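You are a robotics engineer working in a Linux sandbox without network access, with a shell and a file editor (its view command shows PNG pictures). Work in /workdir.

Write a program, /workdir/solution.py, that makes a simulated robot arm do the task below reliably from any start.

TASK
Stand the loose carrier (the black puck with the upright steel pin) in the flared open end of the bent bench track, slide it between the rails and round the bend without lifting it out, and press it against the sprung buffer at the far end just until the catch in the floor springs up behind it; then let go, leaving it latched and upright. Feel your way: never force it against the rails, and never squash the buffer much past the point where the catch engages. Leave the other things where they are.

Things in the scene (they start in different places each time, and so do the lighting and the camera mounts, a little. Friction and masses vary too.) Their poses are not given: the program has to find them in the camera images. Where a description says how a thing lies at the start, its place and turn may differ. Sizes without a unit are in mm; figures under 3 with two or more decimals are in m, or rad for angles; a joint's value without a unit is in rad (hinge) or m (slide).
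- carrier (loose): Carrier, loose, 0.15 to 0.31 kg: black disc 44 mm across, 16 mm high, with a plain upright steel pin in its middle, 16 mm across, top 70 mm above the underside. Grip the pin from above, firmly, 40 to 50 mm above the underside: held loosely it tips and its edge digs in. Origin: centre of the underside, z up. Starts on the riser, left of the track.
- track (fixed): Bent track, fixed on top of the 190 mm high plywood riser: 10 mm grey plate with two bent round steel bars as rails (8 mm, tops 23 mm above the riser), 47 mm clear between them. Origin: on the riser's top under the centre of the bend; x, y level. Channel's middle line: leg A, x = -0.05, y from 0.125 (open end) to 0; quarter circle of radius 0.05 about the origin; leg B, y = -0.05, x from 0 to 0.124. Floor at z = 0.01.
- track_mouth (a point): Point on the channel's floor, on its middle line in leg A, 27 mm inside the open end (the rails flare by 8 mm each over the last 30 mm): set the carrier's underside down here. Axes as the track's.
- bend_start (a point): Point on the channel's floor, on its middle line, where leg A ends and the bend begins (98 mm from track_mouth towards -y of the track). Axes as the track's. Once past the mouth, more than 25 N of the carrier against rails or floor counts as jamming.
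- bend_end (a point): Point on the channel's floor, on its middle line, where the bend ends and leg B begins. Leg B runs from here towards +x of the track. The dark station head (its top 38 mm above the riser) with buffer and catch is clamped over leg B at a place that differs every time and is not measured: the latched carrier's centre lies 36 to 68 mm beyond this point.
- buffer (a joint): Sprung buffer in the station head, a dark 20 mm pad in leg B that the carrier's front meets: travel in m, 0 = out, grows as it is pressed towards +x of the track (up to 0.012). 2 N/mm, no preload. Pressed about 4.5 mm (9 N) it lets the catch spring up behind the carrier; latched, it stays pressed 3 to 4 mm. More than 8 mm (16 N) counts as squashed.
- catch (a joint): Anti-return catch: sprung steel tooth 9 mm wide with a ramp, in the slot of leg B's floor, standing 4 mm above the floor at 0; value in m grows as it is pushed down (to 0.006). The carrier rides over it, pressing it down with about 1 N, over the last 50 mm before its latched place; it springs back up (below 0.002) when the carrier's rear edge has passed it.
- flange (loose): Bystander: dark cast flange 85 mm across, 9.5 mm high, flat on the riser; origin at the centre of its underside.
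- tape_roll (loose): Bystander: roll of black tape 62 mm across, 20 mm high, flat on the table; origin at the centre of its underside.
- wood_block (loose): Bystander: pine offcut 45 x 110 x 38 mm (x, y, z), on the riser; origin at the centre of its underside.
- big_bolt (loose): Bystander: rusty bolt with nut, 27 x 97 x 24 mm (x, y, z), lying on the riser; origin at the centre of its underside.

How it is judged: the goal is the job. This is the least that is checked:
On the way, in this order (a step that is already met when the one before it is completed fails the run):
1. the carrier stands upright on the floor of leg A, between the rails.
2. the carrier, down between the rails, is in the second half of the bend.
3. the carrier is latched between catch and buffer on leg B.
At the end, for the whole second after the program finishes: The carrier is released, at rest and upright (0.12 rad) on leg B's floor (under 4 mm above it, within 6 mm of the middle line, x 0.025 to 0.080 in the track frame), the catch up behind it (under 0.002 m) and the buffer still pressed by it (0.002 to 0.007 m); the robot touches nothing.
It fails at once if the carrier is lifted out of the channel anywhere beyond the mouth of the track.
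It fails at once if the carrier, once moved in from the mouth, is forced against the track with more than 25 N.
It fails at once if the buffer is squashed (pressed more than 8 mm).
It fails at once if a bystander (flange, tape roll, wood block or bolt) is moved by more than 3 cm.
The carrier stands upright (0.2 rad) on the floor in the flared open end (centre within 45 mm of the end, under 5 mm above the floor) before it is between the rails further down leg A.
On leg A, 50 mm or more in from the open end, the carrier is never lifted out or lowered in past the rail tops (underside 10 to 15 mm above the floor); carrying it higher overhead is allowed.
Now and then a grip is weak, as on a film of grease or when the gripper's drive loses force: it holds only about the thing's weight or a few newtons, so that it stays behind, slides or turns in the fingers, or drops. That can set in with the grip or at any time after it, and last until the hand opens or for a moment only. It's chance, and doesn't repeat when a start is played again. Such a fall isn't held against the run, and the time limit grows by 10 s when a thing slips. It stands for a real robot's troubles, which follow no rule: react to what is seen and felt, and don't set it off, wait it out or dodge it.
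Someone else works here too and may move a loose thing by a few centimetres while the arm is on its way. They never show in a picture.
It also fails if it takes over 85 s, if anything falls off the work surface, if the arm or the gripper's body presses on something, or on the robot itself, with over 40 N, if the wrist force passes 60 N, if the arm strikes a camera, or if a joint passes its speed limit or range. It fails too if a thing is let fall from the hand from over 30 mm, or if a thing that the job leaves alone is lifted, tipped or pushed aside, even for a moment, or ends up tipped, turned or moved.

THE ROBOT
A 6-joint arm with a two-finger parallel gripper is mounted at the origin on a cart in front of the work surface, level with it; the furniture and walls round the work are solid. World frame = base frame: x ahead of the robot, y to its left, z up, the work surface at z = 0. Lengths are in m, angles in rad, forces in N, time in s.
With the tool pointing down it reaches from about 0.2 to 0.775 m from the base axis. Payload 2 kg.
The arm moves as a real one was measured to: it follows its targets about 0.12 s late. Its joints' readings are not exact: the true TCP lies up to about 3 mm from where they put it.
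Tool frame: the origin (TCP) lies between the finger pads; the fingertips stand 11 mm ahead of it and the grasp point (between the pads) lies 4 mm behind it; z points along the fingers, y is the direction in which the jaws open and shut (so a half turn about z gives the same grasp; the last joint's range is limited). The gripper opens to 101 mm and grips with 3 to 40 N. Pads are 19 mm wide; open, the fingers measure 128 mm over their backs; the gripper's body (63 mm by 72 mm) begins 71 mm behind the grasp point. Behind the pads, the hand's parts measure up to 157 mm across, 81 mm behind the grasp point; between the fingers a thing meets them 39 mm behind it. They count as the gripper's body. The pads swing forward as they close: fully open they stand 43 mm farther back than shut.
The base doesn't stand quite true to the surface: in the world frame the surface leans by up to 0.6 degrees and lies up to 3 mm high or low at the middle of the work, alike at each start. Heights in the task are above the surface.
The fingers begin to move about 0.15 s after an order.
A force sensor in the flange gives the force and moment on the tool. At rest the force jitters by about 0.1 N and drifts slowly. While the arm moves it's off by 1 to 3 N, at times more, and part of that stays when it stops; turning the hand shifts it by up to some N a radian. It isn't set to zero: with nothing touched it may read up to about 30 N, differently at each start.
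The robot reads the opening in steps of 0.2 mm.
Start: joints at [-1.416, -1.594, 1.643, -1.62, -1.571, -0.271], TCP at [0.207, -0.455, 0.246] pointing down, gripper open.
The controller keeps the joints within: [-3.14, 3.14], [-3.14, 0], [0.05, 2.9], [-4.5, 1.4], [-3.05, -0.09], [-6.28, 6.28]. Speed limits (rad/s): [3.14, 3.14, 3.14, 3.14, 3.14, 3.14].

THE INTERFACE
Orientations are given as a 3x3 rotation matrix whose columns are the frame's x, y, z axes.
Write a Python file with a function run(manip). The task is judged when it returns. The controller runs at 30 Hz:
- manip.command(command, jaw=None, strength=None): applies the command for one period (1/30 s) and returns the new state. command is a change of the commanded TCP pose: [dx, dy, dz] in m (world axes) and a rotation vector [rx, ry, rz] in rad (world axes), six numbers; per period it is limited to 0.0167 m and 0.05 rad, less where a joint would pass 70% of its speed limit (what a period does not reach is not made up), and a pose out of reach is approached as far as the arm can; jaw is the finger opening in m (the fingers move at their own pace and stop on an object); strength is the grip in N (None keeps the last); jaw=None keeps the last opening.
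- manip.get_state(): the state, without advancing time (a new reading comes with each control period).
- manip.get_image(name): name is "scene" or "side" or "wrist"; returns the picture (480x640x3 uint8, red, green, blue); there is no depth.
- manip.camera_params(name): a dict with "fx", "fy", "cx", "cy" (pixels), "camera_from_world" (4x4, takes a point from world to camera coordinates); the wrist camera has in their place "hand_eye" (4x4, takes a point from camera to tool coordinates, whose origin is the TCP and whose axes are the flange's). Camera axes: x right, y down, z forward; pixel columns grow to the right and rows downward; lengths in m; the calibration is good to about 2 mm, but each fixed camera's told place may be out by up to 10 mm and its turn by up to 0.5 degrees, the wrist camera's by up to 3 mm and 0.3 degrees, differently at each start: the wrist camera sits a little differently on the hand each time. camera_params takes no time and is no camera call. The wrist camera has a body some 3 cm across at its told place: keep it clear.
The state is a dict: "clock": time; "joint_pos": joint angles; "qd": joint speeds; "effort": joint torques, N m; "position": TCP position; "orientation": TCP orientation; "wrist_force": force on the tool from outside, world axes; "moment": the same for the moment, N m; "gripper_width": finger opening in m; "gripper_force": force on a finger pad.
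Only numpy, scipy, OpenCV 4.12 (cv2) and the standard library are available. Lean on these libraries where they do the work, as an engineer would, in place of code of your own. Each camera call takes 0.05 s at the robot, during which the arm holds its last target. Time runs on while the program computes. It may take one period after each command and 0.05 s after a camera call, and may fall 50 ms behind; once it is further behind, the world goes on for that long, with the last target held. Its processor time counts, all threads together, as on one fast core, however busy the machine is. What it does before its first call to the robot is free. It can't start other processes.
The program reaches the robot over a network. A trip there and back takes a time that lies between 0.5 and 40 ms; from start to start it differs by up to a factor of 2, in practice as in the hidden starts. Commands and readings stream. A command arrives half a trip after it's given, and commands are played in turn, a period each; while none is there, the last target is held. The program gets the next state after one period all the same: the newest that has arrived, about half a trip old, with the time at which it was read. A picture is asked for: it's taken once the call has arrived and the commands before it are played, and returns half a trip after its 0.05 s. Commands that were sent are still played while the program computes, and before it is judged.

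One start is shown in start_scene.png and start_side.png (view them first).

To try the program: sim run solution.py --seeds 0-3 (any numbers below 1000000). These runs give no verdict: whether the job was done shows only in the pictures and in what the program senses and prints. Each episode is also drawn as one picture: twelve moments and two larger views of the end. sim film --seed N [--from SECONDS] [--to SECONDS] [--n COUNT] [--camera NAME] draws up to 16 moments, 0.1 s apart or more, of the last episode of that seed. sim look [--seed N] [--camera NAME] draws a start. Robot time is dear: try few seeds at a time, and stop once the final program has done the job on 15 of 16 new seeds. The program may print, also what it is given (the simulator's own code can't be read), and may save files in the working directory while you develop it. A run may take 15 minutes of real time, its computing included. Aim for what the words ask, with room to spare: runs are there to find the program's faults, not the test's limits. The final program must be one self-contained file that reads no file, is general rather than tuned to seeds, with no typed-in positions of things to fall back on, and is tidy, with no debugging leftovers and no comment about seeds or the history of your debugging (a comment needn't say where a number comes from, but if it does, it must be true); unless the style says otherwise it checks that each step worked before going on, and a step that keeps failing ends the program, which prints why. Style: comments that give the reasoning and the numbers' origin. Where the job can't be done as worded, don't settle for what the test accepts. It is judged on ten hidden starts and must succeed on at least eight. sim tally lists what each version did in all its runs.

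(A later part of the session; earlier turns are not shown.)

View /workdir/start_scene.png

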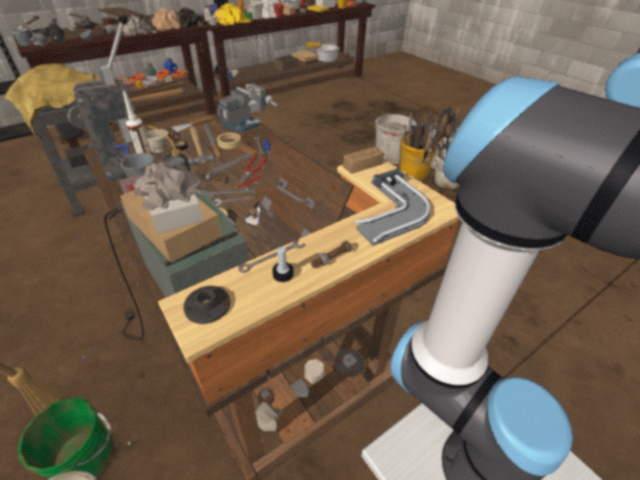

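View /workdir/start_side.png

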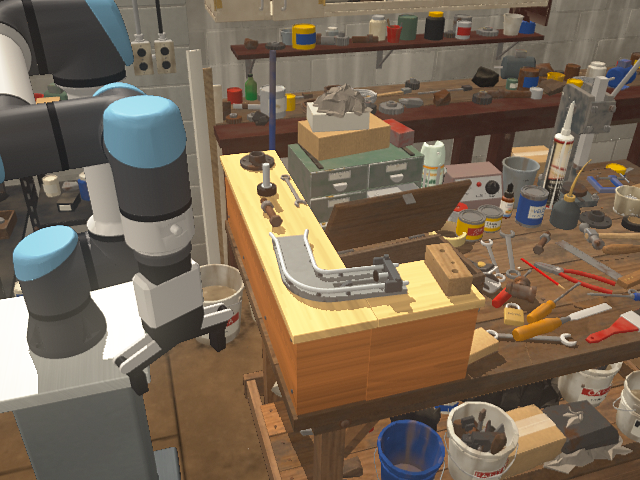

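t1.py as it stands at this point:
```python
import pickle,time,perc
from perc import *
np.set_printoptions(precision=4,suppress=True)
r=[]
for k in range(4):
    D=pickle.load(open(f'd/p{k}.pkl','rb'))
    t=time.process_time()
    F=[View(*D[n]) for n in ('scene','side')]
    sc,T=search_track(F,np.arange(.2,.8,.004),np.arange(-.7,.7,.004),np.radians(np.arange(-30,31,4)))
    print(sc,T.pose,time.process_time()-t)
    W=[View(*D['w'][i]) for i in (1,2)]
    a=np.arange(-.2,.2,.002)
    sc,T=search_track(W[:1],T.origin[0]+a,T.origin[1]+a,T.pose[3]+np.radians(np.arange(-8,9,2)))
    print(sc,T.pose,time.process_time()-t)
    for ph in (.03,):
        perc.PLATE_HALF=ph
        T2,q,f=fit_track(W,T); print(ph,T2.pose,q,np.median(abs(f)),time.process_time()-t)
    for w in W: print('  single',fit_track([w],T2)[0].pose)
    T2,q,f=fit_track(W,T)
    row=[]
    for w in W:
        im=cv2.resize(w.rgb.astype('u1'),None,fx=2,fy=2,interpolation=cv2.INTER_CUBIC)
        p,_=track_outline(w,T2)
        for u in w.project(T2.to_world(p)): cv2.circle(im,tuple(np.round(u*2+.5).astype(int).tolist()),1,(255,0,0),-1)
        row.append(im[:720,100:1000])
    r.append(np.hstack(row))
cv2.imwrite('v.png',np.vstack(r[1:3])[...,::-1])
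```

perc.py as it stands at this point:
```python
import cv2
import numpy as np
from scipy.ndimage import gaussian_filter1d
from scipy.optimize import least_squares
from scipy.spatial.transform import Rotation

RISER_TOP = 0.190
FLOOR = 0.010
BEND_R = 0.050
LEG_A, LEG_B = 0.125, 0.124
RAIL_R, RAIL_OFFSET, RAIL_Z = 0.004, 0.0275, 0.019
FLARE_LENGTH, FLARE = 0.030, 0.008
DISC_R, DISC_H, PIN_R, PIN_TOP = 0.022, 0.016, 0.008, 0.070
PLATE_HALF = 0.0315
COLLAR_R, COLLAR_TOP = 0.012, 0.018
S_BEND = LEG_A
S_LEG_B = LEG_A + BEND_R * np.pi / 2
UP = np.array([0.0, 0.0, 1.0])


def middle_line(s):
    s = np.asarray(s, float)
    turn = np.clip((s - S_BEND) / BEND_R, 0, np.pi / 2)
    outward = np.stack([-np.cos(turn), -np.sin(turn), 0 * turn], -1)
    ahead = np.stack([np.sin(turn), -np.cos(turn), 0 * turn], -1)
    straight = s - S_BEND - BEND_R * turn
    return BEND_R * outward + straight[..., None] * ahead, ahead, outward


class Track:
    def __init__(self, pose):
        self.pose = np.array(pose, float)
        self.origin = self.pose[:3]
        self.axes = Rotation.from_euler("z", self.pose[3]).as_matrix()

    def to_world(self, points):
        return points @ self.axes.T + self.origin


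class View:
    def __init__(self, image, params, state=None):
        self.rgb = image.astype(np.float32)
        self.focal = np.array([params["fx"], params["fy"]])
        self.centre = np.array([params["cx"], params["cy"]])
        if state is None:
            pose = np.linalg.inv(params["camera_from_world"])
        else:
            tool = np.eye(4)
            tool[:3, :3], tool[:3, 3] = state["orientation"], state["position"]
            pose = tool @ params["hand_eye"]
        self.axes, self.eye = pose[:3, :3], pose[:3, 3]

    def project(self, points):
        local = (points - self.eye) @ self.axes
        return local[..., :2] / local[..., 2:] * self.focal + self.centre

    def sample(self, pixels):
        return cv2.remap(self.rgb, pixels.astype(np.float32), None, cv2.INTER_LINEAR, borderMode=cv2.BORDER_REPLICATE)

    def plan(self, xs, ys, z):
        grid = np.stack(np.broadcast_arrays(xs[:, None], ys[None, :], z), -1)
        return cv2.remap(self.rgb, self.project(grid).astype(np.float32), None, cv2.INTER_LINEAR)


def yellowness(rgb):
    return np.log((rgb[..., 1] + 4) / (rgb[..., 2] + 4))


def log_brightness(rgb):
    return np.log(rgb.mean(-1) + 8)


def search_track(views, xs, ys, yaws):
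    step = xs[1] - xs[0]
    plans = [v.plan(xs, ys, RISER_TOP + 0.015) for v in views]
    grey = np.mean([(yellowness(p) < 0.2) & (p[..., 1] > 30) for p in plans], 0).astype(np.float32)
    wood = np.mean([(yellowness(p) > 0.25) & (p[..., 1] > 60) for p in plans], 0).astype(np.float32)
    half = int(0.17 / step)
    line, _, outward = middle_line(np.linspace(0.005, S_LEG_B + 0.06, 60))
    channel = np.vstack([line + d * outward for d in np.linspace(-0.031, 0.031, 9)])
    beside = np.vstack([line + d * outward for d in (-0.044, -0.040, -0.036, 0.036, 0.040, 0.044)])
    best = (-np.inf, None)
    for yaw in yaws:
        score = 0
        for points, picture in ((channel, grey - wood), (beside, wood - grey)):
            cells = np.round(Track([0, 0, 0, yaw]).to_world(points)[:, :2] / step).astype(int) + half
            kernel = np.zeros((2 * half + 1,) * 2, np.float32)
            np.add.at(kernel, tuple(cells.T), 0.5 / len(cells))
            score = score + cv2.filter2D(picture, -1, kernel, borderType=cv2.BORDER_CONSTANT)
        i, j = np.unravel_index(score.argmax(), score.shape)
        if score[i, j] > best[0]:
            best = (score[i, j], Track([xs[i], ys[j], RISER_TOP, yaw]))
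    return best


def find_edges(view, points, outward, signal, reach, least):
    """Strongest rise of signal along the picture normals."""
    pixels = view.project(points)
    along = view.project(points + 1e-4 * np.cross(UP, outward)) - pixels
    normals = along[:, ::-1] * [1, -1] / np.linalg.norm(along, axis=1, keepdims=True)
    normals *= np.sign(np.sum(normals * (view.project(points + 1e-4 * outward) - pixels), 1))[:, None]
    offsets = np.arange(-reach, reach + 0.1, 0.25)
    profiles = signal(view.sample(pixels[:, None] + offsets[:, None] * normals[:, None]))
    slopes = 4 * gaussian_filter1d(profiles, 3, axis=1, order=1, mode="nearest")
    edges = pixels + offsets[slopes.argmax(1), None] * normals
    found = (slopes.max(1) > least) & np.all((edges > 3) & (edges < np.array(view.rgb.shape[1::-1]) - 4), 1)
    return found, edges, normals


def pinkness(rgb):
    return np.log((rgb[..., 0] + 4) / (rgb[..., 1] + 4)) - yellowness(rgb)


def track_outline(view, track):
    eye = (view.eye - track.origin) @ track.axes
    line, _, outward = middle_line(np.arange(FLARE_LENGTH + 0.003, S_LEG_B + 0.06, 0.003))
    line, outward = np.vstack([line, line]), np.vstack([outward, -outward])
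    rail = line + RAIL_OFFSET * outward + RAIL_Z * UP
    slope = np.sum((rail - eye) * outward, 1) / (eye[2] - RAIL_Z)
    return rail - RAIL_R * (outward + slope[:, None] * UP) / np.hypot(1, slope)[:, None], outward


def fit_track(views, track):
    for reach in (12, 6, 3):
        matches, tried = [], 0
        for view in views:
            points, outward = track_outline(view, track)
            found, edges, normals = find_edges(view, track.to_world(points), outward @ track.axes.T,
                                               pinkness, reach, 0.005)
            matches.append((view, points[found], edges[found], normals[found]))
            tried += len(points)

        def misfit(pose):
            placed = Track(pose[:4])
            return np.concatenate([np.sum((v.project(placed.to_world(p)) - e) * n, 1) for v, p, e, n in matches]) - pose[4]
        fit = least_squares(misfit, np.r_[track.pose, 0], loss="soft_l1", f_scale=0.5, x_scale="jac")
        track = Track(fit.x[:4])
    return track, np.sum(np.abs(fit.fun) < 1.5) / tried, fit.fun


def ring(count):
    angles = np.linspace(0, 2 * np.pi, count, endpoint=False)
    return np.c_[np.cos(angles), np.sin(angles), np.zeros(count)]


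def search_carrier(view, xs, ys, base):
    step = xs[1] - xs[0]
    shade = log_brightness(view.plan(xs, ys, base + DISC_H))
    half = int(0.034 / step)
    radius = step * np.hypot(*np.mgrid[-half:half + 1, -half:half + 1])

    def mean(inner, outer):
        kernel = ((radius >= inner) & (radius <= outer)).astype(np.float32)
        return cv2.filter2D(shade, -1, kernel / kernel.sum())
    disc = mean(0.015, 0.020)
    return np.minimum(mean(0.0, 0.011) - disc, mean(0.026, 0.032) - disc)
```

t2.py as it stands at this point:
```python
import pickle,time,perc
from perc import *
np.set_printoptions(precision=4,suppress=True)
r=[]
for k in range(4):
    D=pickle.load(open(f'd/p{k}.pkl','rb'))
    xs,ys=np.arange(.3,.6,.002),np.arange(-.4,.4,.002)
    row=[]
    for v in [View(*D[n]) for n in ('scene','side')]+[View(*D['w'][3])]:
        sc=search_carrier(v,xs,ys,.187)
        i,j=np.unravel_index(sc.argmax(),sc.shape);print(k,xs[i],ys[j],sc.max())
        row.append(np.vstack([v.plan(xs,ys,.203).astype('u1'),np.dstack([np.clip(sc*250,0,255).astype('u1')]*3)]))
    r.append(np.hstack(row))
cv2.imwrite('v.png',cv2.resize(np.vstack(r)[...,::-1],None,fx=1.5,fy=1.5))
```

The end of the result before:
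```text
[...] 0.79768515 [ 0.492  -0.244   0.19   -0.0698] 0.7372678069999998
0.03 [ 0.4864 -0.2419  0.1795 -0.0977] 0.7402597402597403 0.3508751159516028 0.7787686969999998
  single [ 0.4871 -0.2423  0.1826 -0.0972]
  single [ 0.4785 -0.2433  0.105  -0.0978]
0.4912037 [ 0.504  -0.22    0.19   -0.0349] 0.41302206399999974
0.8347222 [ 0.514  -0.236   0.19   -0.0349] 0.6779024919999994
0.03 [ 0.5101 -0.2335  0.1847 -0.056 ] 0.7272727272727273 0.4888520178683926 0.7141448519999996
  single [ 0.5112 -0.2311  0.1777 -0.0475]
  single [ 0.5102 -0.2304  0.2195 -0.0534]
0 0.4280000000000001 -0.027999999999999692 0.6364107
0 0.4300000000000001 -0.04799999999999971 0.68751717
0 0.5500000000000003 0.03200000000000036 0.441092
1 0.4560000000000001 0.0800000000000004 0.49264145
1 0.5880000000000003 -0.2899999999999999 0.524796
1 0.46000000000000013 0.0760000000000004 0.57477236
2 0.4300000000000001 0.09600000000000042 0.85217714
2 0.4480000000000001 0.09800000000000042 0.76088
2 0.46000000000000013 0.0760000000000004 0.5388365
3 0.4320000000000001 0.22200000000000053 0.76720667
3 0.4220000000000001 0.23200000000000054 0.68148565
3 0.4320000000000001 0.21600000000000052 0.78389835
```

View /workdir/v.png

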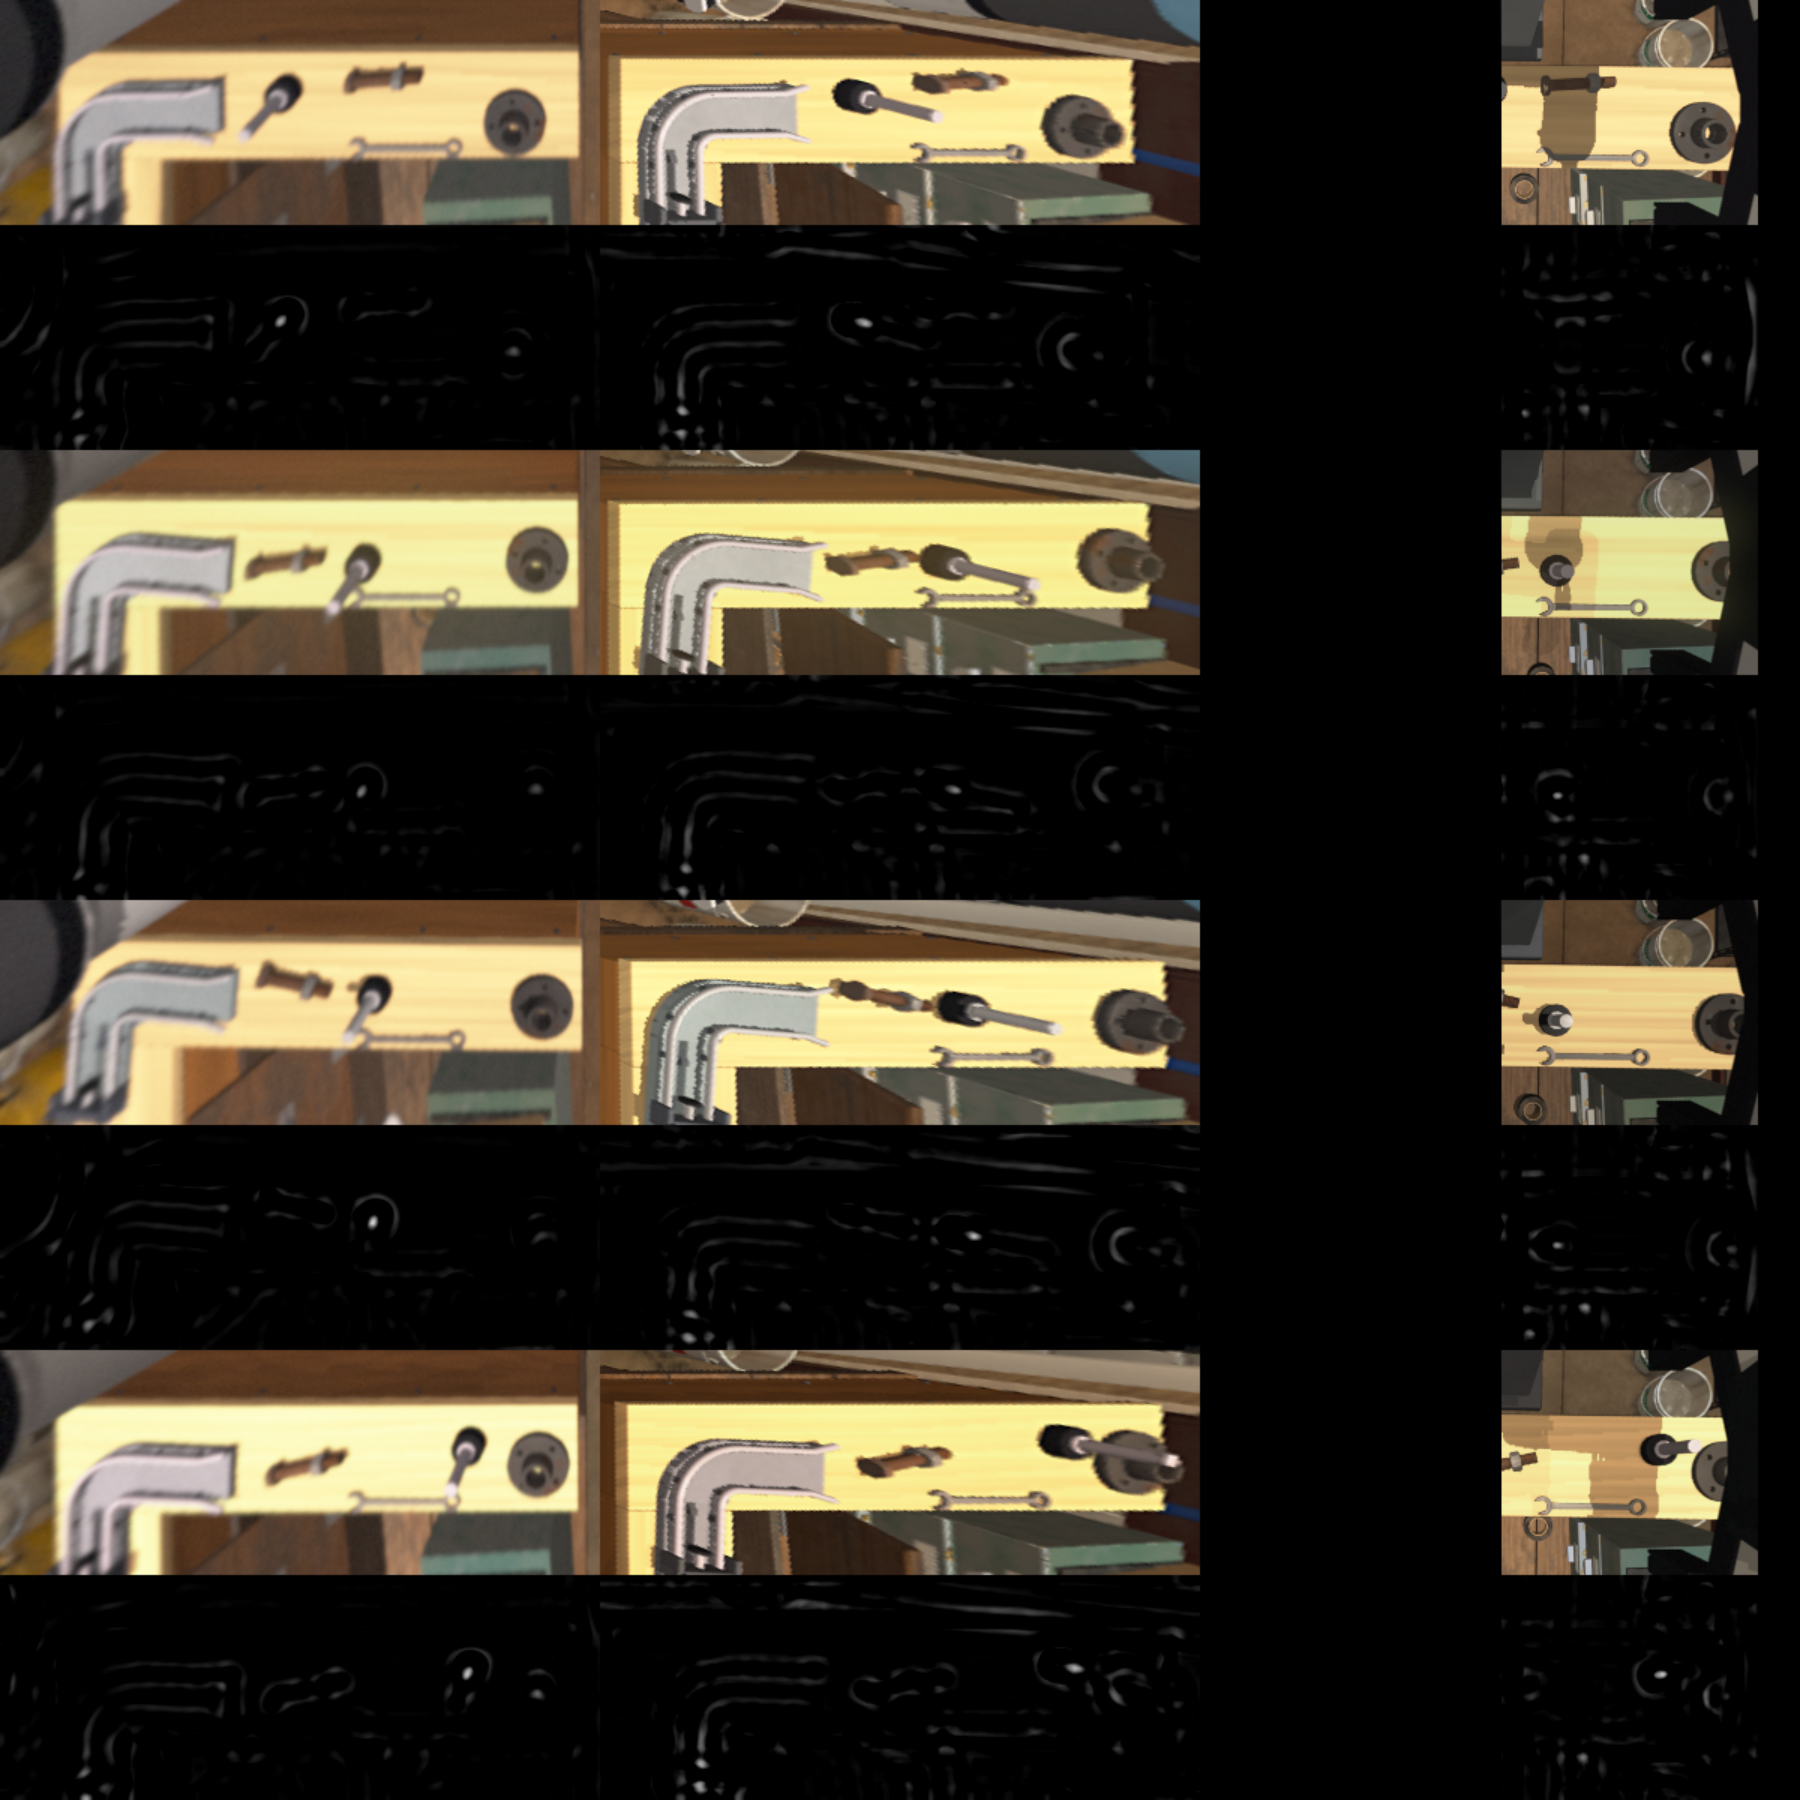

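```bash
cd /workdir; cat > t3.py <<'E'
import pickle,time,perc
from perc import *
rows=[]
for k in range(4):
    D=pickle.load(open(f'd/p{k}.pkl','rb'))
    W=[View(*D['w'][i]) for i in (1,2)]
    T=Track([[ 0.4998,-0.246,0.186,0.0045],[ 0.5054,-0.2346,0.186,-0.0954],[ 0.4864,-0.2419,0.186,-0.0977],[ 0.5101,-0.2335,0.186,-0.056 ]][k])
    T,q,f=fit_track(W,T)
    row=[]
    for w in W:
        p,o=track_outline(w,T)
        fo,e,n=find_edges(w,T.to_world(p),o@T.axes.T,pinkness,4,.005)
        r=np.sum((e-w.project(T.to_world(p)))*n,1)
        px=w.project(T.to_world(p))
        prof=w.sample(px[:,None]+np.arange(-15,15.1,.25)[:,None]*n[:,None])
        pk=pinkness(prof); pk=np.clip(128+(pk-np.median(pk[:,:30]))*1200,0,255)
        im=np.vstack([prof.transpose(1,0,2),np.dstack([pk.T]*3)]).astype('u1')
        im=cv2.resize(im,None,fx=6,fy=2,interpolation=cv2.INTER_NEAREST)
        cv2.line(im,(0,121),(2000,121),(255,0,0));cv2.line(im,(0,363),(2000,363),(255,0,0))
        for i in np.where(fo)[0]: cv2.circle(im,(int(i*6+3),int(363+r[i]*8)),2,(0,255,0),-1)
        row.append(im)
    rows.append(np.hstack(row))
cv2.imwrite('v.png',np.vstack(rows)[...,::-1])
E
python3 t3.py
```

View /workdir/v.png

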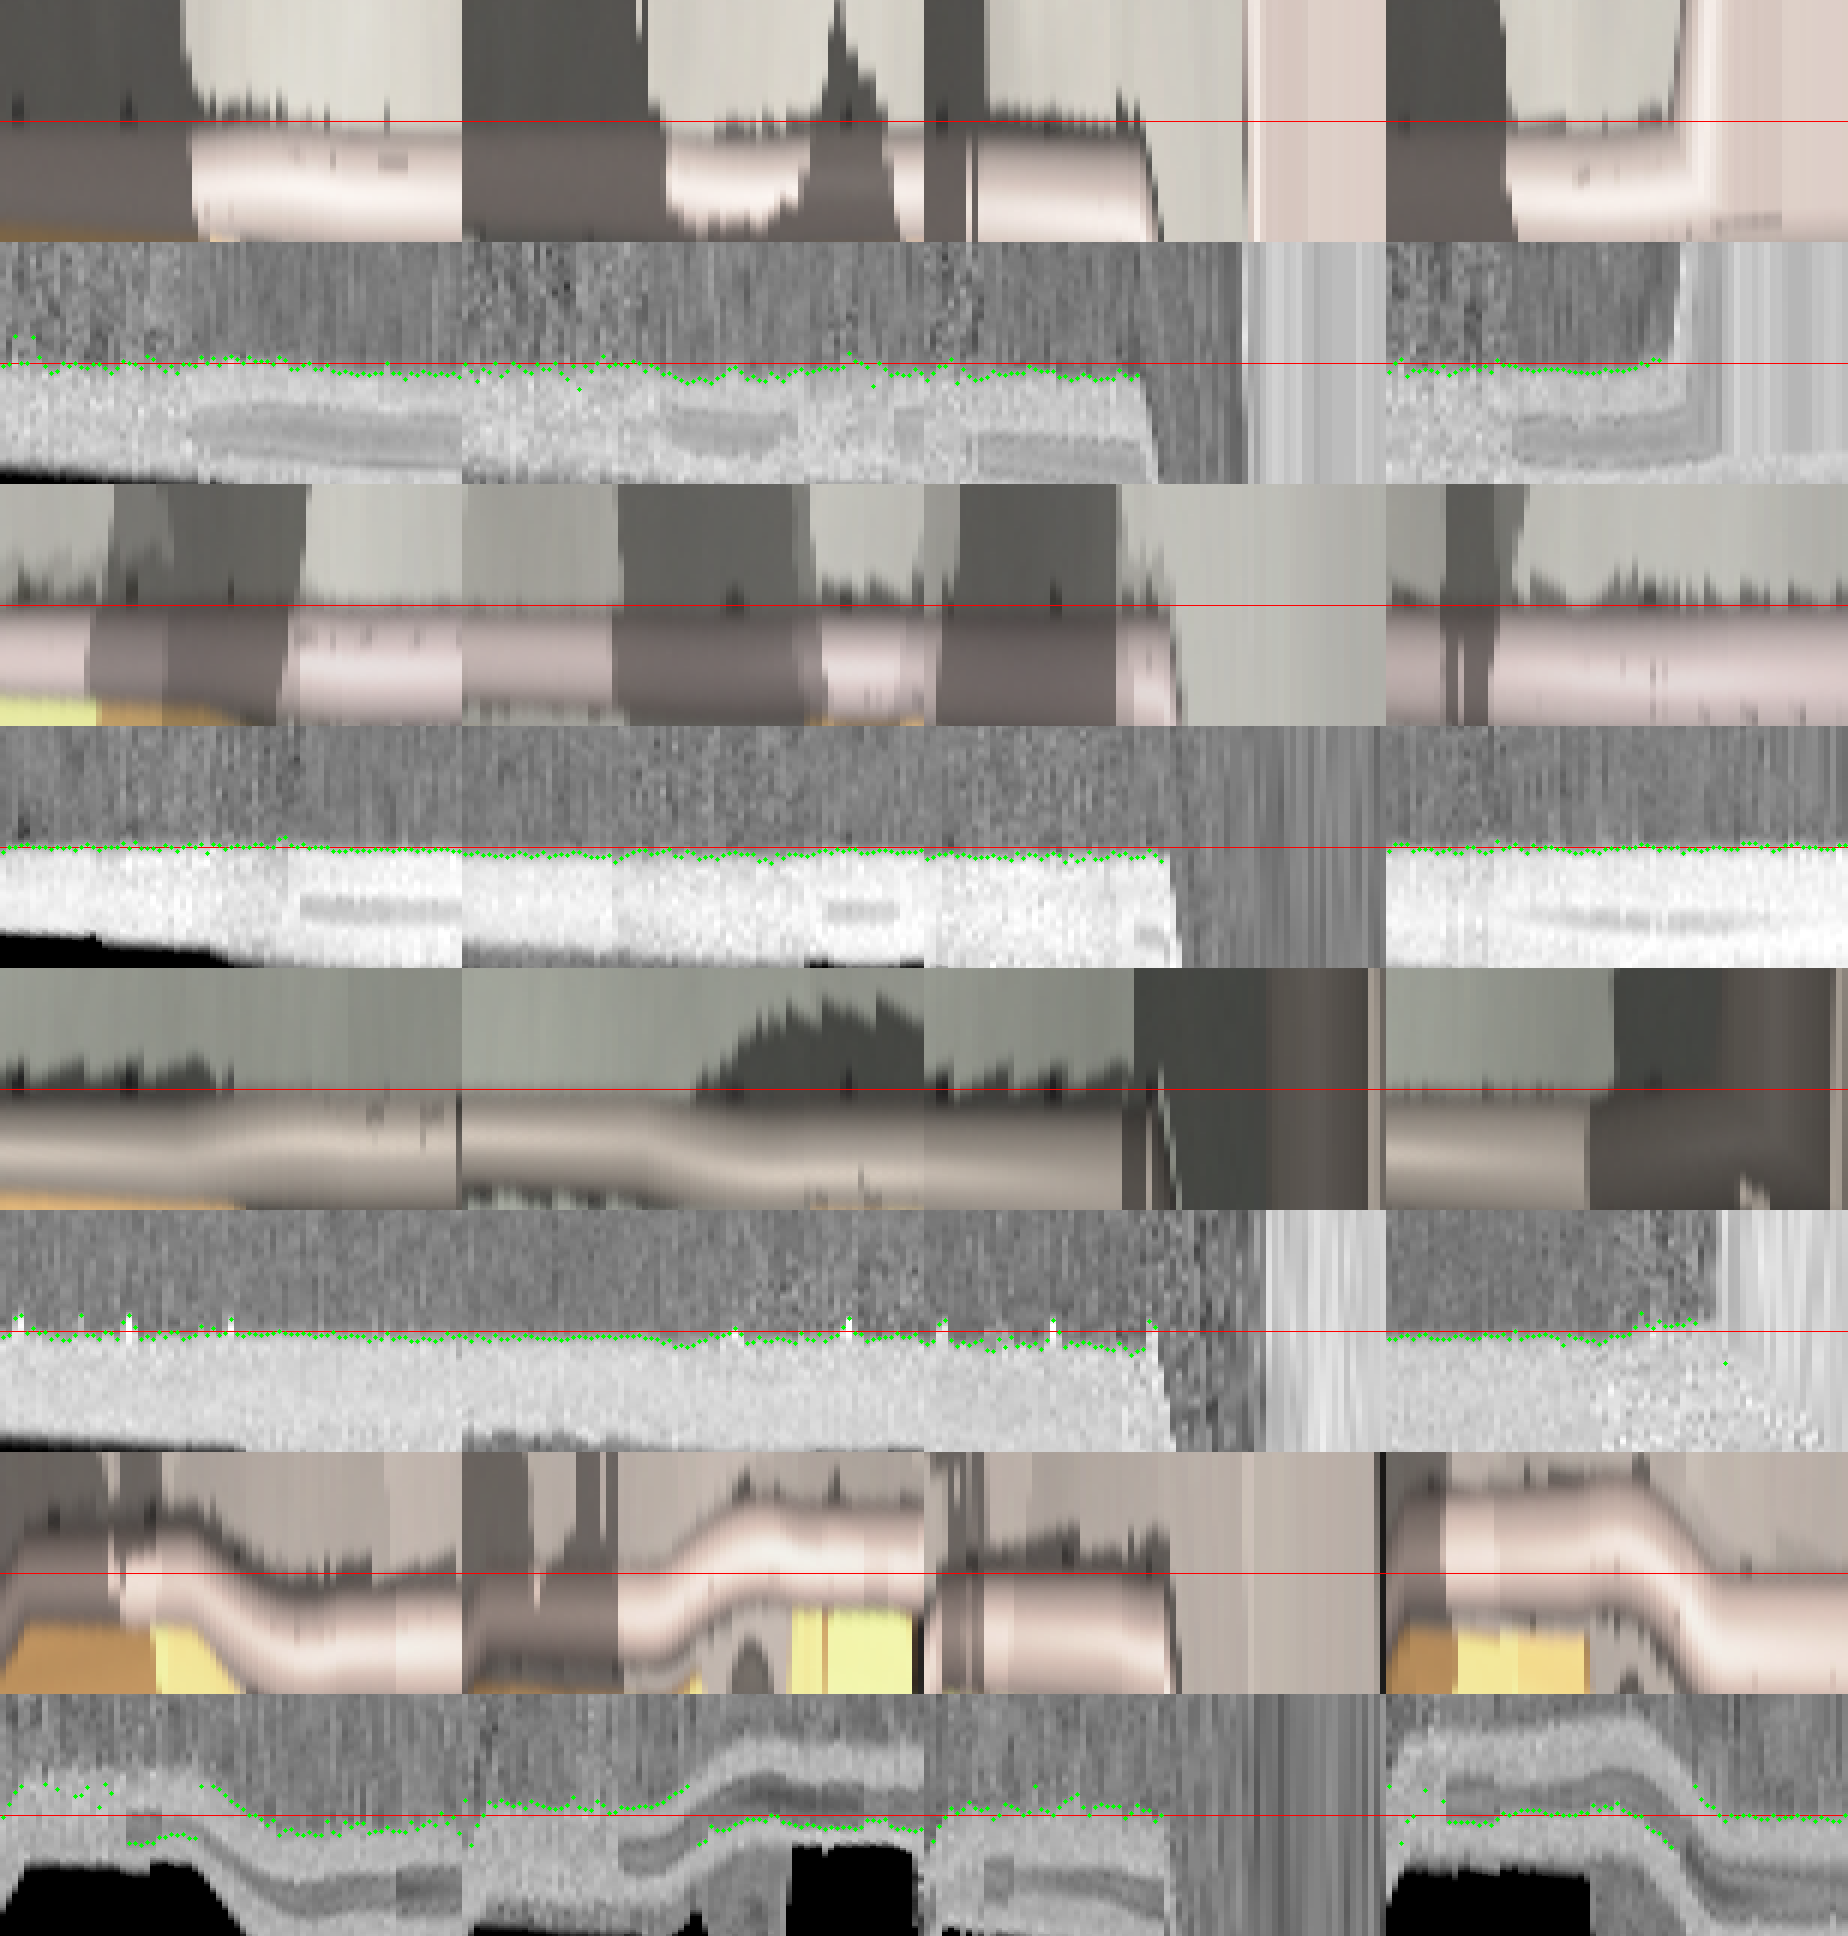

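```bash
cd /workdir; python3 - <<'E'
s=open('perc.py').read()
s=s.replace('''    slopes = 4 * gaussian_filter1d(profiles, 3, axis=1, order=1, mode="nearest")
''','''    profiles = np.maximum.accumulate(gaussian_filter1d(profiles, 3, axis=1, mode="nearest"), axis=1)
    slopes = 4 * np.gradient(profiles, axis=1)
''')
a=s.index('def ring')
s=s[:a]+'''def search_carrier(view, xs, ys, base):
    step = xs[1] - xs[0]
    shade = log_brightness(view.plan(xs, ys, base + DISC_H))
    half = int(0.034 / step)
    i, j = np.mgrid[-half:half + 1, -half:half + 1]
    radius, sector = step * np.hypot(i, j), np.floor(np.arctan2(j, i) / (np.pi / 4)) % 8

    def means(inner, outer):
        masks = [((radius >= inner) & (radius <= outer) & (sector == k)).astype(np.float32) for k in range(8)]
        return np.array([cv2.filter2D(shade, -1, m / m.sum()) for m in masks])
    disc = means(0.015, 0.020)
    contrast = np.minimum(means(0.004, 0.011), means(0.026, 0.033)) - disc
    return np.sort(contrast, axis=0)[2:5].mean(0)


def fit_carrier(views, centre, arc=2.2, free_height=False, reaches=(8, 4)):
    centre = np.array(centre, float)
    for reach in reaches:
        matches, tried = [], 0
        for view in views:
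            eye = view.eye - centre
            angles = np.arctan2(eye[1], eye[0]) + np.arange(-arc, arc, 0.08)
            outward = np.c_[np.cos(angles), np.sin(angles), 0 * angles]
            for radius, low, high, sign in ((DISC_R, 0, DISC_H, 1), (COLLAR_R, DISC_H, COLLAR_TOP, -1)):
                points = radius * outward + np.where(outward @ eye > radius, low, high)[:, None] * UP
                found, edges, normals = find_edges(view, centre + points, sign * outward, log_brightness, reach, 0.08)
                matches.append((view, points[found], edges[found], normals[found]))
                tried += len(points)

        def misfit(guess):
            place = np.r_[guess[:2], guess[3] if free_height else centre[2]]
            return np.concatenate([np.sum((v.project(place + p) - e) * n, 1) for v, p, e, n in matches]) - guess[2]
        fit = least_squares(misfit, np.r_[centre[:2], 0, centre[2:2 + free_height]], loss="cauchy", f_scale=0.7, x_scale="jac")
        centre = np.r_[fit.x[:2], fit.x[3] if free_height else centre[2]]
    return centre, np.sum(np.abs(fit.fun) < 1.5) / tried, fit
'''
open('perc.py','w').write(s)
E
python3 t1.py; sed -i 's/print(k,xs\[i\],ys\[j\],sc.max())/s2=sc.copy();s2[max(0,i-15):i+15,max(0,j-15):j+15]=0;print(k,round(xs[i],3),round(ys[j],3),sc.max(),s2.max())/' t2.py; cat >> t2.py <<'E'
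for k in (1,2,3):
    D=pickle.load(open(f'd/p{k}.pkl','rb'))
    W=[View(*D['w'][i]) for i in (3,4)]
    c=[0,(.46,.076,.187),(.46,.076,.187),(.432,.216,.187)][k]
    for w in W:
        r=fit_carrier([w],c);print(r[0],r[1],r[2].x[2],np.median(abs(r[2].fun)))
    r=fit_carrier(W,c,free_height=True);print(r[0],r[1],r[2].x[2],np.median(abs(r[2].fun)))
E
python3 t2.py
```

```text
0.49212962 [ 0.5    -0.248   0.19    0.0349] 0.4087275659999998
0.7814815 [ 0.504  -0.248   0.19    0.0349] 0.6493601449999999
0.03 [ 0.4997 -0.2459  0.1796  0.0052] 0.7305194805194806 0.4610133684830684 0.6849110809999999
  single [ 0.5012 -0.2469  0.1899  0.0046]
  single [ 0.5003 -0.2465  0.1928  0.006 ]
0.53518516 [ 0.496  -0.236   0.19   -0.1047] 0.4535322899999996
0.8166667 [ 0.51   -0.236   0.19   -0.0698] 0.7737095359999997
0.03 [ 0.5054 -0.2346  0.1816 -0.0953] 0.8733766233766234 0.480784413503482 0.8229126339999997
  single [ 0.5059 -0.2348  0.1836 -0.0964]
  single [ 0.5053 -0.2348  0.1843 -0.0936]
0.47962964 [ 0.488  -0.228   0.19   -0.1047] 0.42578415199999986
0.79768515 [ 0.492  -0.244   0.19   -0.0698] 0.73500334
0.03 [ 0.4864 -0.2419  0.1795 -0.0975] 0.737012987012987 0.36379513798739216 0.78022466
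  single [ 0.4871 -0.2423  0.1826 -0.0971]
  single [ 0.4826 -0.2413  0.1489 -0.1009]
0.4912037 [ 0.504  -0.22    0.19   -0.0349] 0.4408508470000001
0.8347222 [ 0.514  -0.236   0.19   -0.0349] 0.7160236529999997
0.03 [ 0.5098 -0.2332  0.1829 -0.0569] 0.8246753246753247 0.6233641027374922 0.7587787759999998
  single [ 0.5104 -0.2335  0.1851 -0.0578]
  single [ 0.5094 -0.2333  0.1865 -0.0596]
0 0.426 -0.026 0.6381817 0.25254583
0 0.548 -0.292 0.5258012 0.44443107
0 0.55 0.032 0.33759212 0.25710535
1 0.598 -0.292 0.5271819 0.50510025
1 0.558 -0.288 0.43078724 0.31039557
1 0.46 0.076 0.6272257 0.27126798
2 0.428 0.096 0.8665697 0.33616862
2 0.584 -0.282 0.42012978 0.4116377
2 0.46 0.072 0.5638936 0.3281281
3 0.43 0.222 0.8093624 0.56312674
3 0.548 -0.266 0.5985851 0.5408292
3 0.432 0.214 0.80775446 0.2575291
[0.4601 0.0763 0.187 ] 0.9090909090909091 0.6655067905712647 0.5724343652413039
[0.4598 0.0764 0.187 ] 0.8181818181818182 0.665846119599765 0.5555000297597119
[0.4601 0.0778 0.1786] 1.0 0.4491582440973211 0.2897966672959019
[0.4595 0.0745 0.187 ] 1.0 0.705221976982415 0.5177796814109838
[0.4595 0.0748 0.187 ] 0.9454545454545454 0.7912291983430548 0.6502391037244664
[0.4596 0.0758 0.1807] 1.0 0.44659994982641826 0.28763801364474234
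[0.4316 0.2172 0.187 ] 0.8636363636363636 0.7949138618887415 0.461689734072426
[0.4314 0.2171 0.187 ] 0.8545454545454545 0.8174231042984968 0.6847411723470269
[0.4311 0.2213 0.1808] 0.9454545454545454 0.8247429580160784 0.41673350588144586
```

```bash
cd /workdir; cat > t4.py <<'E'
import pickle,time,perc
from perc import *
np.set_printoptions(precision=4,suppress=True)
for k in range(4):
    D=pickle.load(open(f'd/p{k}.pkl','rb'))
    W=[View(*D['w'][i]) for i in (1,2)]
    T=Track([[ 0.4998,-0.246,0.186,0.0045],[ 0.5054,-0.2346,0.186,-0.0954],[ 0.4864,-0.2419,0.186,-0.0977],[ 0.5101,-0.2335,0.186,-0.056 ]][k])
    T,q,f=fit_track(W,T)
    M=[]
    for w in W:
        p,o=track_outline(w,T)
        fo,e,n=find_edges(w,T.to_world(p),o@T.axes.T,pinkness,4,.005)
        M.append((w,p[fo],e[fo],n[fo]))
    for mask in ([0,0,0,0],[1,0,0,0],[0,1,0,0],[1,1,0,0],[0,0,1,1],[1,0,1,1]):
        def res(x):
            k1,fs,rx,ry=x[5:]*mask
            t=Track(x[:4]);r=[]
            for w,p,e,n in M:
                u=(w.project(t.to_world(Rotation.from_rotvec([rx,ry,0]).apply(p)))-w.centre)/w.focal
                u=u*(1+k1*(u**2).sum(1,keepdims=True))*(1+fs)*w.focal+w.centre
                r.append(((u-e)*n).sum(1)-x[4])
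            return np.r_[np.concatenate(r),x[5:]*1e-2]
        f=least_squares(res,np.r_[T.pose,0,0,0,0,0],loss='soft_l1',f_scale=.5,x_scale='jac')
        print(k,f.x,round(f.cost,1),np.median(abs(f.fun)).round(2))
    # straightness of the riser's edge
    im=D['w'][3][0].astype('f').mean(2);pts=[]
    for v in range(5,440,5):
        g=np.gradient(gaussian_filter1d(np.log(im[v]+8),1))[170:225]; i=g.argmax()
        if 0<i<54: pts.append((v,170+i+.5*(g[i-1]-g[i+1])/(g[i-1]-2*g[i]+g[i+1])))
    pts=np.array(pts);f=least_squares(lambda c:np.polyval(c,(pts[:,0]-240)/240)-pts[:,1],[0,15,200],loss='cauchy',f_scale=.5);print('edge',f.x,np.median(abs(f.fun)))
E
python3 t4.py
```

```text
0 [ 0.4998 -0.246   0.1801  0.0041 -0.7954  0.      0.      0.      0.    ] 43.0 0.47
0 [ 0.4998 -0.2453  0.1799  0.0051 -0.5503  0.0421  0.      0.      0.    ] 39.8 0.44
0 [ 0.4999 -0.2505  0.1913  0.006  -0.5956 -0.     -0.0381  0.      0.    ] 35.0 0.44
0 [ 0.5    -0.2496  0.1898  0.0063 -0.4931  0.0226 -0.0336  0.      0.    ] 34.1 0.4
0 [ 0.4999 -0.246   0.1805  0.0041 -0.7886 -0.     -0.     -0.0013 -0.006 ] 42.9 0.46
0 [ 0.4991 -0.244   0.1767  0.0054 -0.3923  0.0875 -0.      0.02    0.0419] 37.6 0.42
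edge [  0.0345  17.8183 205.2066] 0.20901294506467138
1 [ 0.5054 -0.2346  0.1817 -0.0957 -0.4891  0.      0.      0.      0.    ] 30.8 0.49
1 [ 0.5053 -0.234   0.1797 -0.0946 -0.6644  0.0324  0.      0.      0.    ] 25.8 0.37
1 [ 0.5052 -0.2381  0.1879 -0.0947 -0.9735  0.     -0.0335  0.      0.    ] 15.7 0.23
1 [ 0.5052 -0.238   0.1877 -0.0946 -0.9749  0.0015 -0.033   0.      0.    ] 15.6 0.24
1 [ 0.5051 -0.2354  0.1817 -0.0939 -0.5374 -0.     -0.     -0.0346  0.0141] 28.9 0.37
1 [ 0.505  -0.2342  0.179  -0.0935 -0.6571  0.0366  0.     -0.0154  0.0214] 24.5 0.35
edge [  0.5051  18.3436 206.6857] 0.16595198098355013
2 [ 0.4864 -0.2419  0.1793 -0.0977 -0.8255  0.      0.      0.      0.    ] 40.1 0.31
2 [ 0.4864 -0.2418  0.1792 -0.0976 -0.785   0.0071  0.      0.      0.    ] 40.1 0.31
2 [ 0.4865 -0.2461  0.1897 -0.0966 -0.7277  0.     -0.0354  0.      0.    ] 29.2 0.26
2 [ 0.4865 -0.2469  0.1912 -0.0969 -0.8225 -0.0225 -0.0396  0.      0.    ] 28.3 0.26
2 [ 0.4863 -0.2418  0.179  -0.098  -0.8364  0.     -0.      0.0031  0.0033] 40.0 0.32
2 [ 0.4861 -0.2412  0.178  -0.0975 -0.6474  0.0312  0.      0.0033  0.0181] 39.4 0.33
edge [  0.4174  17.0322 207.5245] 0.19295675050756245
3 [ 0.5098 -0.2332  0.1827 -0.057  -0.1419  0.      0.      0.      0.    ] 54.8 0.61
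3 [ 0.5097 -0.2322  0.1794 -0.0555 -0.4526  0.0495  0.      0.      0.    ] 44.7 0.47
3 [ 0.5096 -0.238   0.191  -0.0565 -0.857  -0.     -0.0464  0.      0.    ] 32.6 0.36
3 [ 0.5096 -0.2374  0.1896 -0.0562 -0.8641  0.0091 -0.0426  0.      0.    ] 32.3 0.37
3 [ 0.5096 -0.2345  0.1828 -0.0552 -0.3153 -0.      0.     -0.0536  0.0081] 51.2 0.49
3 [ 0.5095 -0.2324  0.1789 -0.0549 -0.4583  0.0521 -0.     -0.0094  0.0137] 44.3 0.48
edge [  0.3296  16.8241 207.8312] 0.1955746085605483
```

```bash
cd /workdir; python3 - <<'E'
s=open('perc.py').read()
s=s.replace('''    def project(self, points):
        local = (points - self.eye) @ self.axes
        return local[..., :2] / local[..., 2:] * self.focal + self.centre''','''    def project(self, points):
        local = (points - self.eye) @ self.axes
        return local[..., :2] / local[..., 2:] * self.focal * self.zoom + self.centre''')
s=s.replace("def __init__(self, image, params, state=None):\n","def __init__(self, image, params, state=None, zoom=1.0):\n        self.zoom = zoom\n")
s=s.replace("            placed = Track(pose[:4])\n","            placed = Track(pose[:4])\n            for view in views:\n                view.zoom = pose[5]\n")
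s=s.replace("np.r_[track.pose, 0]","np.r_[track.pose, 0, views[0].zoom]").replace("        track = Track(fit.x[:4])\n","        track = Track(fit.x[:4])\n        misfit(fit.x)\n")
open('perc.py','w').write(s)
E
cat > ctl.py <<'E'

DT = 1 / 30
class Arm:
    def __init__(self, manip):
        self.manip = manip
        self.state = manip.get_state()
        self.target = self.state["position"].copy()
        self.turn = self.state["orientation"].copy()
        self.bias = self.state["wrist_force"].copy()
        self.zoom = 1.0
    @property
    def force(self):
        return self.state["wrist_force"] - self.bias
    def step(self, shift=(0, 0, 0), spin=(0, 0, 0), **grip):
        self.state = self.manip.command(np.r_[shift, spin], **grip)
        self.target = self.target + shift
    def wait(self, seconds, **grip):
        for _ in range(round(seconds / DT)):
            self.step(**grip)
    def tare(self):
        r = []
        for _ in range(5):
            self.step(); r.append(self.state["wrist_force"])
        self.bias = np.mean(r, 0)
    def move(self, goal, speed=0.25, turn=None, settle=0.3):
        shift = goal - self.target
        spin = np.zeros(3) if turn is None else Rotation.from_matrix(turn @ self.turn.T).as_rotvec()
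        d=np.linalg.norm(shift)
        n = int(np.ceil(max(d / speed, np.sqrt(d*5/1.5), np.linalg.norm(spin) / 0.7, 0.1) / DT))
        for share in np.diff((1 - np.cos(np.linspace(0, np.pi, n + 1))) / 2):
            self.step(shift * share, spin * share)
        if turn is not None: self.turn = turn
        self.wait(settle)
    def look(self):
        image = self.manip.get_image("wrist")
        return View(image, self.manip.camera_params("wrist"), self.state, self.zoom)

def run(manip):
    np.set_printoptions(precision=4,suppress=True)
    arm = Arm(manip)
    F = [View(manip.get_image(n), manip.camera_params(n)) for n in ("scene", "side")]
    arm.move(arm.target + 0.1 * UP, settle=0)
    sc, T = search_track(F, np.arange(.2,.8,.004),np.arange(-.7,.7,.004),np.radians(np.arange(-30,31,4)))
    turn = T.axes @ np.array([[0,-1,0],[-1,0,0],[0,0,-1.]])
    arm.move(T.to_world(np.array([.03,-.02,.18])), turn=turn)
    W=[arm.look()]
    a=np.arange(-.2,.2,.002)
    sc,T=search_track(W,T.origin[0]+a,T.origin[1]+a,T.pose[3]+np.radians(np.arange(-8,9,2)))
    arm.move(T.to_world(np.array([-.04,0,.09])))
    W.append(arm.look())
    T,q,f=fit_track(W,T); arm.zoom=W[0].zoom
    print(T.pose,q,np.median(abs(f)),arm.zoom)
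    xs,ys=np.arange(.36,.53,.002),np.arange(-.1,.36,.002)
    sc=search_carrier(F[0],xs,ys,.19);i,j=np.unravel_index(sc.argmax(),sc.shape);c=np.array([xs[i],ys[j],T.origin[2]])
    arm.move(c+.15*UP)
    arm.step(jaw=.05)
    for h in (.085,.041,None):
        v=arm.look();a=np.arange(-.08,.08,.001)
        sc=search_carrier(v,c[0]+a,c[1]+a,c[2]);i,j=np.unravel_index(sc.argmax(),sc.shape);c=c+[a[i],a[j],0]
        c,q,f=fit_carrier([v],c);print(c,sc.max(),q,fit_carrier([v],c,free_height=True)[0],arm.state['clock'])
        if h: arm.move(c+h*UP,.1)
    arm.tare()
    arm.wait(1.2,jaw=0,strength=40)
    print(arm.state['gripper_width'],arm.state['gripper_force'],arm.force)
    v=arm.look();c,q,f=fit_carrier([v],c,arc=1.3);off=c-arm.target;print('held',off,q)
    def chk():
        v=arm.look();c,q,f=fit_carrier([v],arm.state['position']+off,arc=1.3);print('chk',arm.state['clock'],c-arm.state['position']-off,q,arm.force)
    arm.move(arm.target+.008*UP,.05);chk()
    arm.move(arm.target+.028*UP,.1);chk()
    def at(s): return T.to_world(middle_line(s)[0]+FLOOR*UP)-off
    arm.move(at(.022)+.026*UP,.2);chk()
    arm.move(at(.022)+.008*UP,.05);arm.tare()
    while arm.force[2]<4 and arm.target[2]>at(.022)[2]-.008: arm.step([0,0,-.005*DT])
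    arm.wait(.5);print('down',arm.target-at(.022),arm.force);chk()
    s=.022;o=arm.target-at(s);k=0
    while s<S_LEG_B+.075:
        _,t,n=middle_line(s);t=T.axes@t;n=T.axes@n
        f=arm.force
        if -f@t>12: break
        s+=(.02 if s<S_LEG_B+.025 else .005)*DT
        fn=f@n
        o=o+n*np.clip((fn-np.clip(fn,-1.5,1.5))*.0005,-.005,.005)*DT+UP*np.clip((f[2]-3)*.0002,-.002,.003)*DT
        arm.step(at(s)+o-arm.target);k+=1
        if k%30==0: chk();print('  ',s,o)
    arm.wait(.5);print('end',s-S_LEG_B,arm.force);chk()
    for k in range(60):
        if arm.force@t>2: break
        arm.step(-t*.003*DT)
    arm.wait(.5);print(k,arm.force);chk()
    arm.move(arm.target+t*.001)
    arm.wait(1,jaw=.035);arm.look()
    arm.move(arm.target+.06*UP,.1);arm.look()
E
cat > wrap.py <<'E'

_run = run
def run(manip):
    import pickle, os, traceback
    class M:
        def __init__(s): s.L=[]; s.I=[]; s.p=np.array(manip.get_state()['position']); s.st=manip.get_state()
        def command(s,c,jaw=None,strength=None):
            if 'FAULT' in globals(): jaw,strength=FAULT(s,jaw,strength)
            s.st=manip.command(c,jaw=jaw,strength=strength); s.p=s.p+np.array(c[:3]); s.L.append((s.p,s.st)); return s.st
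        def get_state(s): return manip.get_state()
        def camera_params(s,n): return manip.camera_params(n)
        def get_image(s,n):
            im=manip.get_image(n); s.I.append((n,im,manip.camera_params(n),s.st)); return im
    m=M()
    try: _run(m)
    except Exception: print(traceback.format_exc())
    os.makedirs('log',exist_ok=True)
    name='log/%d.pkl'%(abs(m.I[0][2]['camera_from_world'][0,3])*1e6)
    pickle.dump((m.L,m.I),open(name,'wb')); print(name)
E
cat perc.py ctl.py wrap.py > dev.py; sim run dev.py --seeds 3-4
```

```text
seed 3: ran (31.14 s, 0.9 s of it while the program computed)
  peaks (forces smoothed over 0.04 s; joint_speed as a share of its limit): {'wrist_N': 22.39, 'joint_speed': 0.37}; upsets: ['carrier was moved 25 mm at 3.2 s']
  printed:
    [ 0.5007 -0.2488  0.1915  0.0033] 0.9448051948051948 0.36155849253716893 0.9765685215287085
    [ 0.4183 -0.0157  0.1915] 1.1738529 1.0 [ 0.4181 -0.0147  0.1879] 5.4
    [ 0.4179 -0.0153  0.1915] 1.1660917 0.990909090909091 [ 0.4178 -0.0142  0.188 ] 6.5833
    [ 0.4176 -0.015   0.1915] 1.0937961 0.9181818181818182 [ 0.4175 -0.0137  0.1879] 7.55
    0.014384000000000001 34.289677469059825 [-1.0072  0.1029  2.1352]
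    held [ 0.0004  0.0004 -0.041 ] 1.0
    chk 9.6917 [-0.     -0.0001  0.    ] 1.0 [ 0.1424  0.2286 -1.8687]
    chk 10.4083 [-0.     -0.0001  0.    ] 1.0 [-0.1398 -0.0015 -2.4944]
    chk 11.5 [-0.     -0.0001  0.    ] 1.0 [-0.3671  0.7055 -2.206 ]
    down [ 0.      0.     -0.0008] [-2.7077  1.2646  9.5276]
    chk 14.6833 [-0. -0.  0.] 1.0 [-2.7077  1.2646  9.5276]
    chk 15.7667 [ 0. -0.  0.] 1.0 [0.5053 1.1617 2.7253]
       0.04200000000000004 [-0.0001 -0.     -0.0004]
    chk 16.85 [ 0. -0.  0.] 1.0 [-0.2601  1.1375  1.8954]
       0.062000000000000124 [-0.0001 -0.     -0.0004]
    chk 17.9333 [ 0. -0.  0.] 1.0 [0.0491 1.2941 2.7151]
       0.082 [-0.0001 -0.     -0.0005]
    chk 19.0167 [ 0. -0.  0.] 1.0 [-0.4949  1.2268  2.6435]
       0.10199999999999988 [-0.0001 -0.     -0.0006]
    chk 20.1 [ 0.     -0.0001  0.    ] 1.0 [-0.2311  0.4617  1.6709]
       0.12199999999999976 [-0.0001 -0.     -0.0006]
    chk 21.1833 [ 0.     -0.0001  0.    ] 1.0 [-0.0744  1.2935  2.9484]
       0.142 [-0.0001 -0.     -0.0007]
    chk 22.2667 [ 0. -0.  0.] 1.0 [-1.216   1.2099  3.3361]
       0.16200000000000028 [-0.0001 -0.     -0.0007]
    chk 23.35 [ 0. -0.  0.] 0.8333333333333334 [-0.6093 -0.0922  3.1413]
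       0.18200000000000058 [-0.0001 -0.     -0.0007]
    end -0.00820648300641072 [-16.3974   3.3977  17.121 ]
    chk 24.6 [-0.001   0.0009  0.    ] 0.8333333333333334 [-16.3974   3.3977  17.121 ]
    59 [0.6637 0.5744 1.3722]
    chk 27.1833 [-0.0001  0.0002  0.    ] 0.8181818181818182 [0.6637 0.5744 1.3722]
    log/305985.pkl
seed 4: ran (31.04 s, 0.8 s of it while the program computed)
  peaks (forces smoothed over 0.04 s; joint_speed as a share of its limit): {'wrist_N': 25.9, 'joint_speed': 0.42}
  printed:
    [ 0.5054 -0.2364  0.1864 -0.0935] 0.9967532467532467 0.2507180274230839 0.981904951151637
    [0.4602 0.075  0.1864] 0.6896071 1.0 [0.4603 0.076  0.1821] 5.75
    [0.4598 0.0757 0.1864] 0.7154577 0.9636363636363636 [0.4598 0.0769 0.1826] 6.9083
    [0.4595 0.076  0.1864] 0.81162167 0.9181818181818182 [0.4596 0.0772 0.1833] 7.8583
    0.014384000000000001 34.39572078175843 [-0.8824 -0.0466  2.1705]
    held [ 0.0004  0.0003 -0.041 ] 1.0
    chk 9.9667 [-0.0001 -0.      0.    ] 1.0 [-0.1828 -0.8104 -1.9398]
    chk 10.6917 [-0.0001 -0.      0.    ] 1.0 [-0.6157 -0.348  -2.3507]
    chk 12.1083 [-0.0001 -0.0001  0.    ] 1.0 [-0.2987 -0.201  -2.1225]
    down [-0.     -0.     -0.0013] [-1.7295  0.6125 10.2024]
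    chk 15.3917 [-0.     -0.0001  0.    ] 1.0 [-1.7295  0.6125 10.2024]
    chk 16.475 [-0.     -0.0001  0.    ] 1.0 [-0.312   1.2222  4.0881]
       0.04200000000000004 [-0.      0.     -0.0008]
    chk 17.5667 [-0. -0.  0.] 1.0 [0.0054 1.6107 2.8251]
       0.062000000000000124 [-0.      0.     -0.0008]
    chk 18.65 [-0. -0.  0.] 1.0 [-0.3839  0.9999  2.7477]
       0.082 [-0.      0.     -0.0009]
    chk 19.7333 [-0.     -0.0001  0.    ] 1.0 [-0.4472  0.8507  2.3579]
       0.10199999999999988 [-0.     0.    -0.001]
    chk 20.8167 [-0.     -0.0001  0.    ] 1.0 [-0.2696  0.5296  2.713 ]
       0.12199999999999976 [-0.      0.     -0.0011]
    chk 21.9083 [-0. -0.  0.] 1.0 [-0.5536  0.8276  2.8881]
       0.142 [-0.      0.     -0.0011]
    chk 22.9917 [ 0. -0.  0.] 1.0 [-0.6725  1.1476  3.0076]
       0.16200000000000028 [-0.      0.     -0.0012]
    chk 24.075 [0. 0. 0.] 0.8333333333333334 [-0.6167  1.1676  3.6496]
       0.18200000000000058 [-0.      0.     -0.0012]
    chk 25.1667 [-0.0001  0.0001  0.    ] 0.803030303030303 [-1.315   2.1765  3.7092]
       0.20200000000000087 [ 0.      0.0001 -0.0011]
    end 0.008460183660256193 [-15.8705   4.6203  20.0694]
    chk 26.25 [-0.0007  0.0005  0.    ] 0.8181818181818182 [-15.8705   4.6203  20.0694]
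    10 [ 2.5133  1.5116 12.3452]
    chk 27.1667 [0.0004 0.0002 0.    ] 0.8484848484848485 [ 2.5133  1.5116 12.3452]
    log/317310.pkl
seed 3 drawn, picture: /workdir/pics/film_8_3.png
seed 4 drawn, picture: /workdir/pics/film_8_4.png
2 run
```

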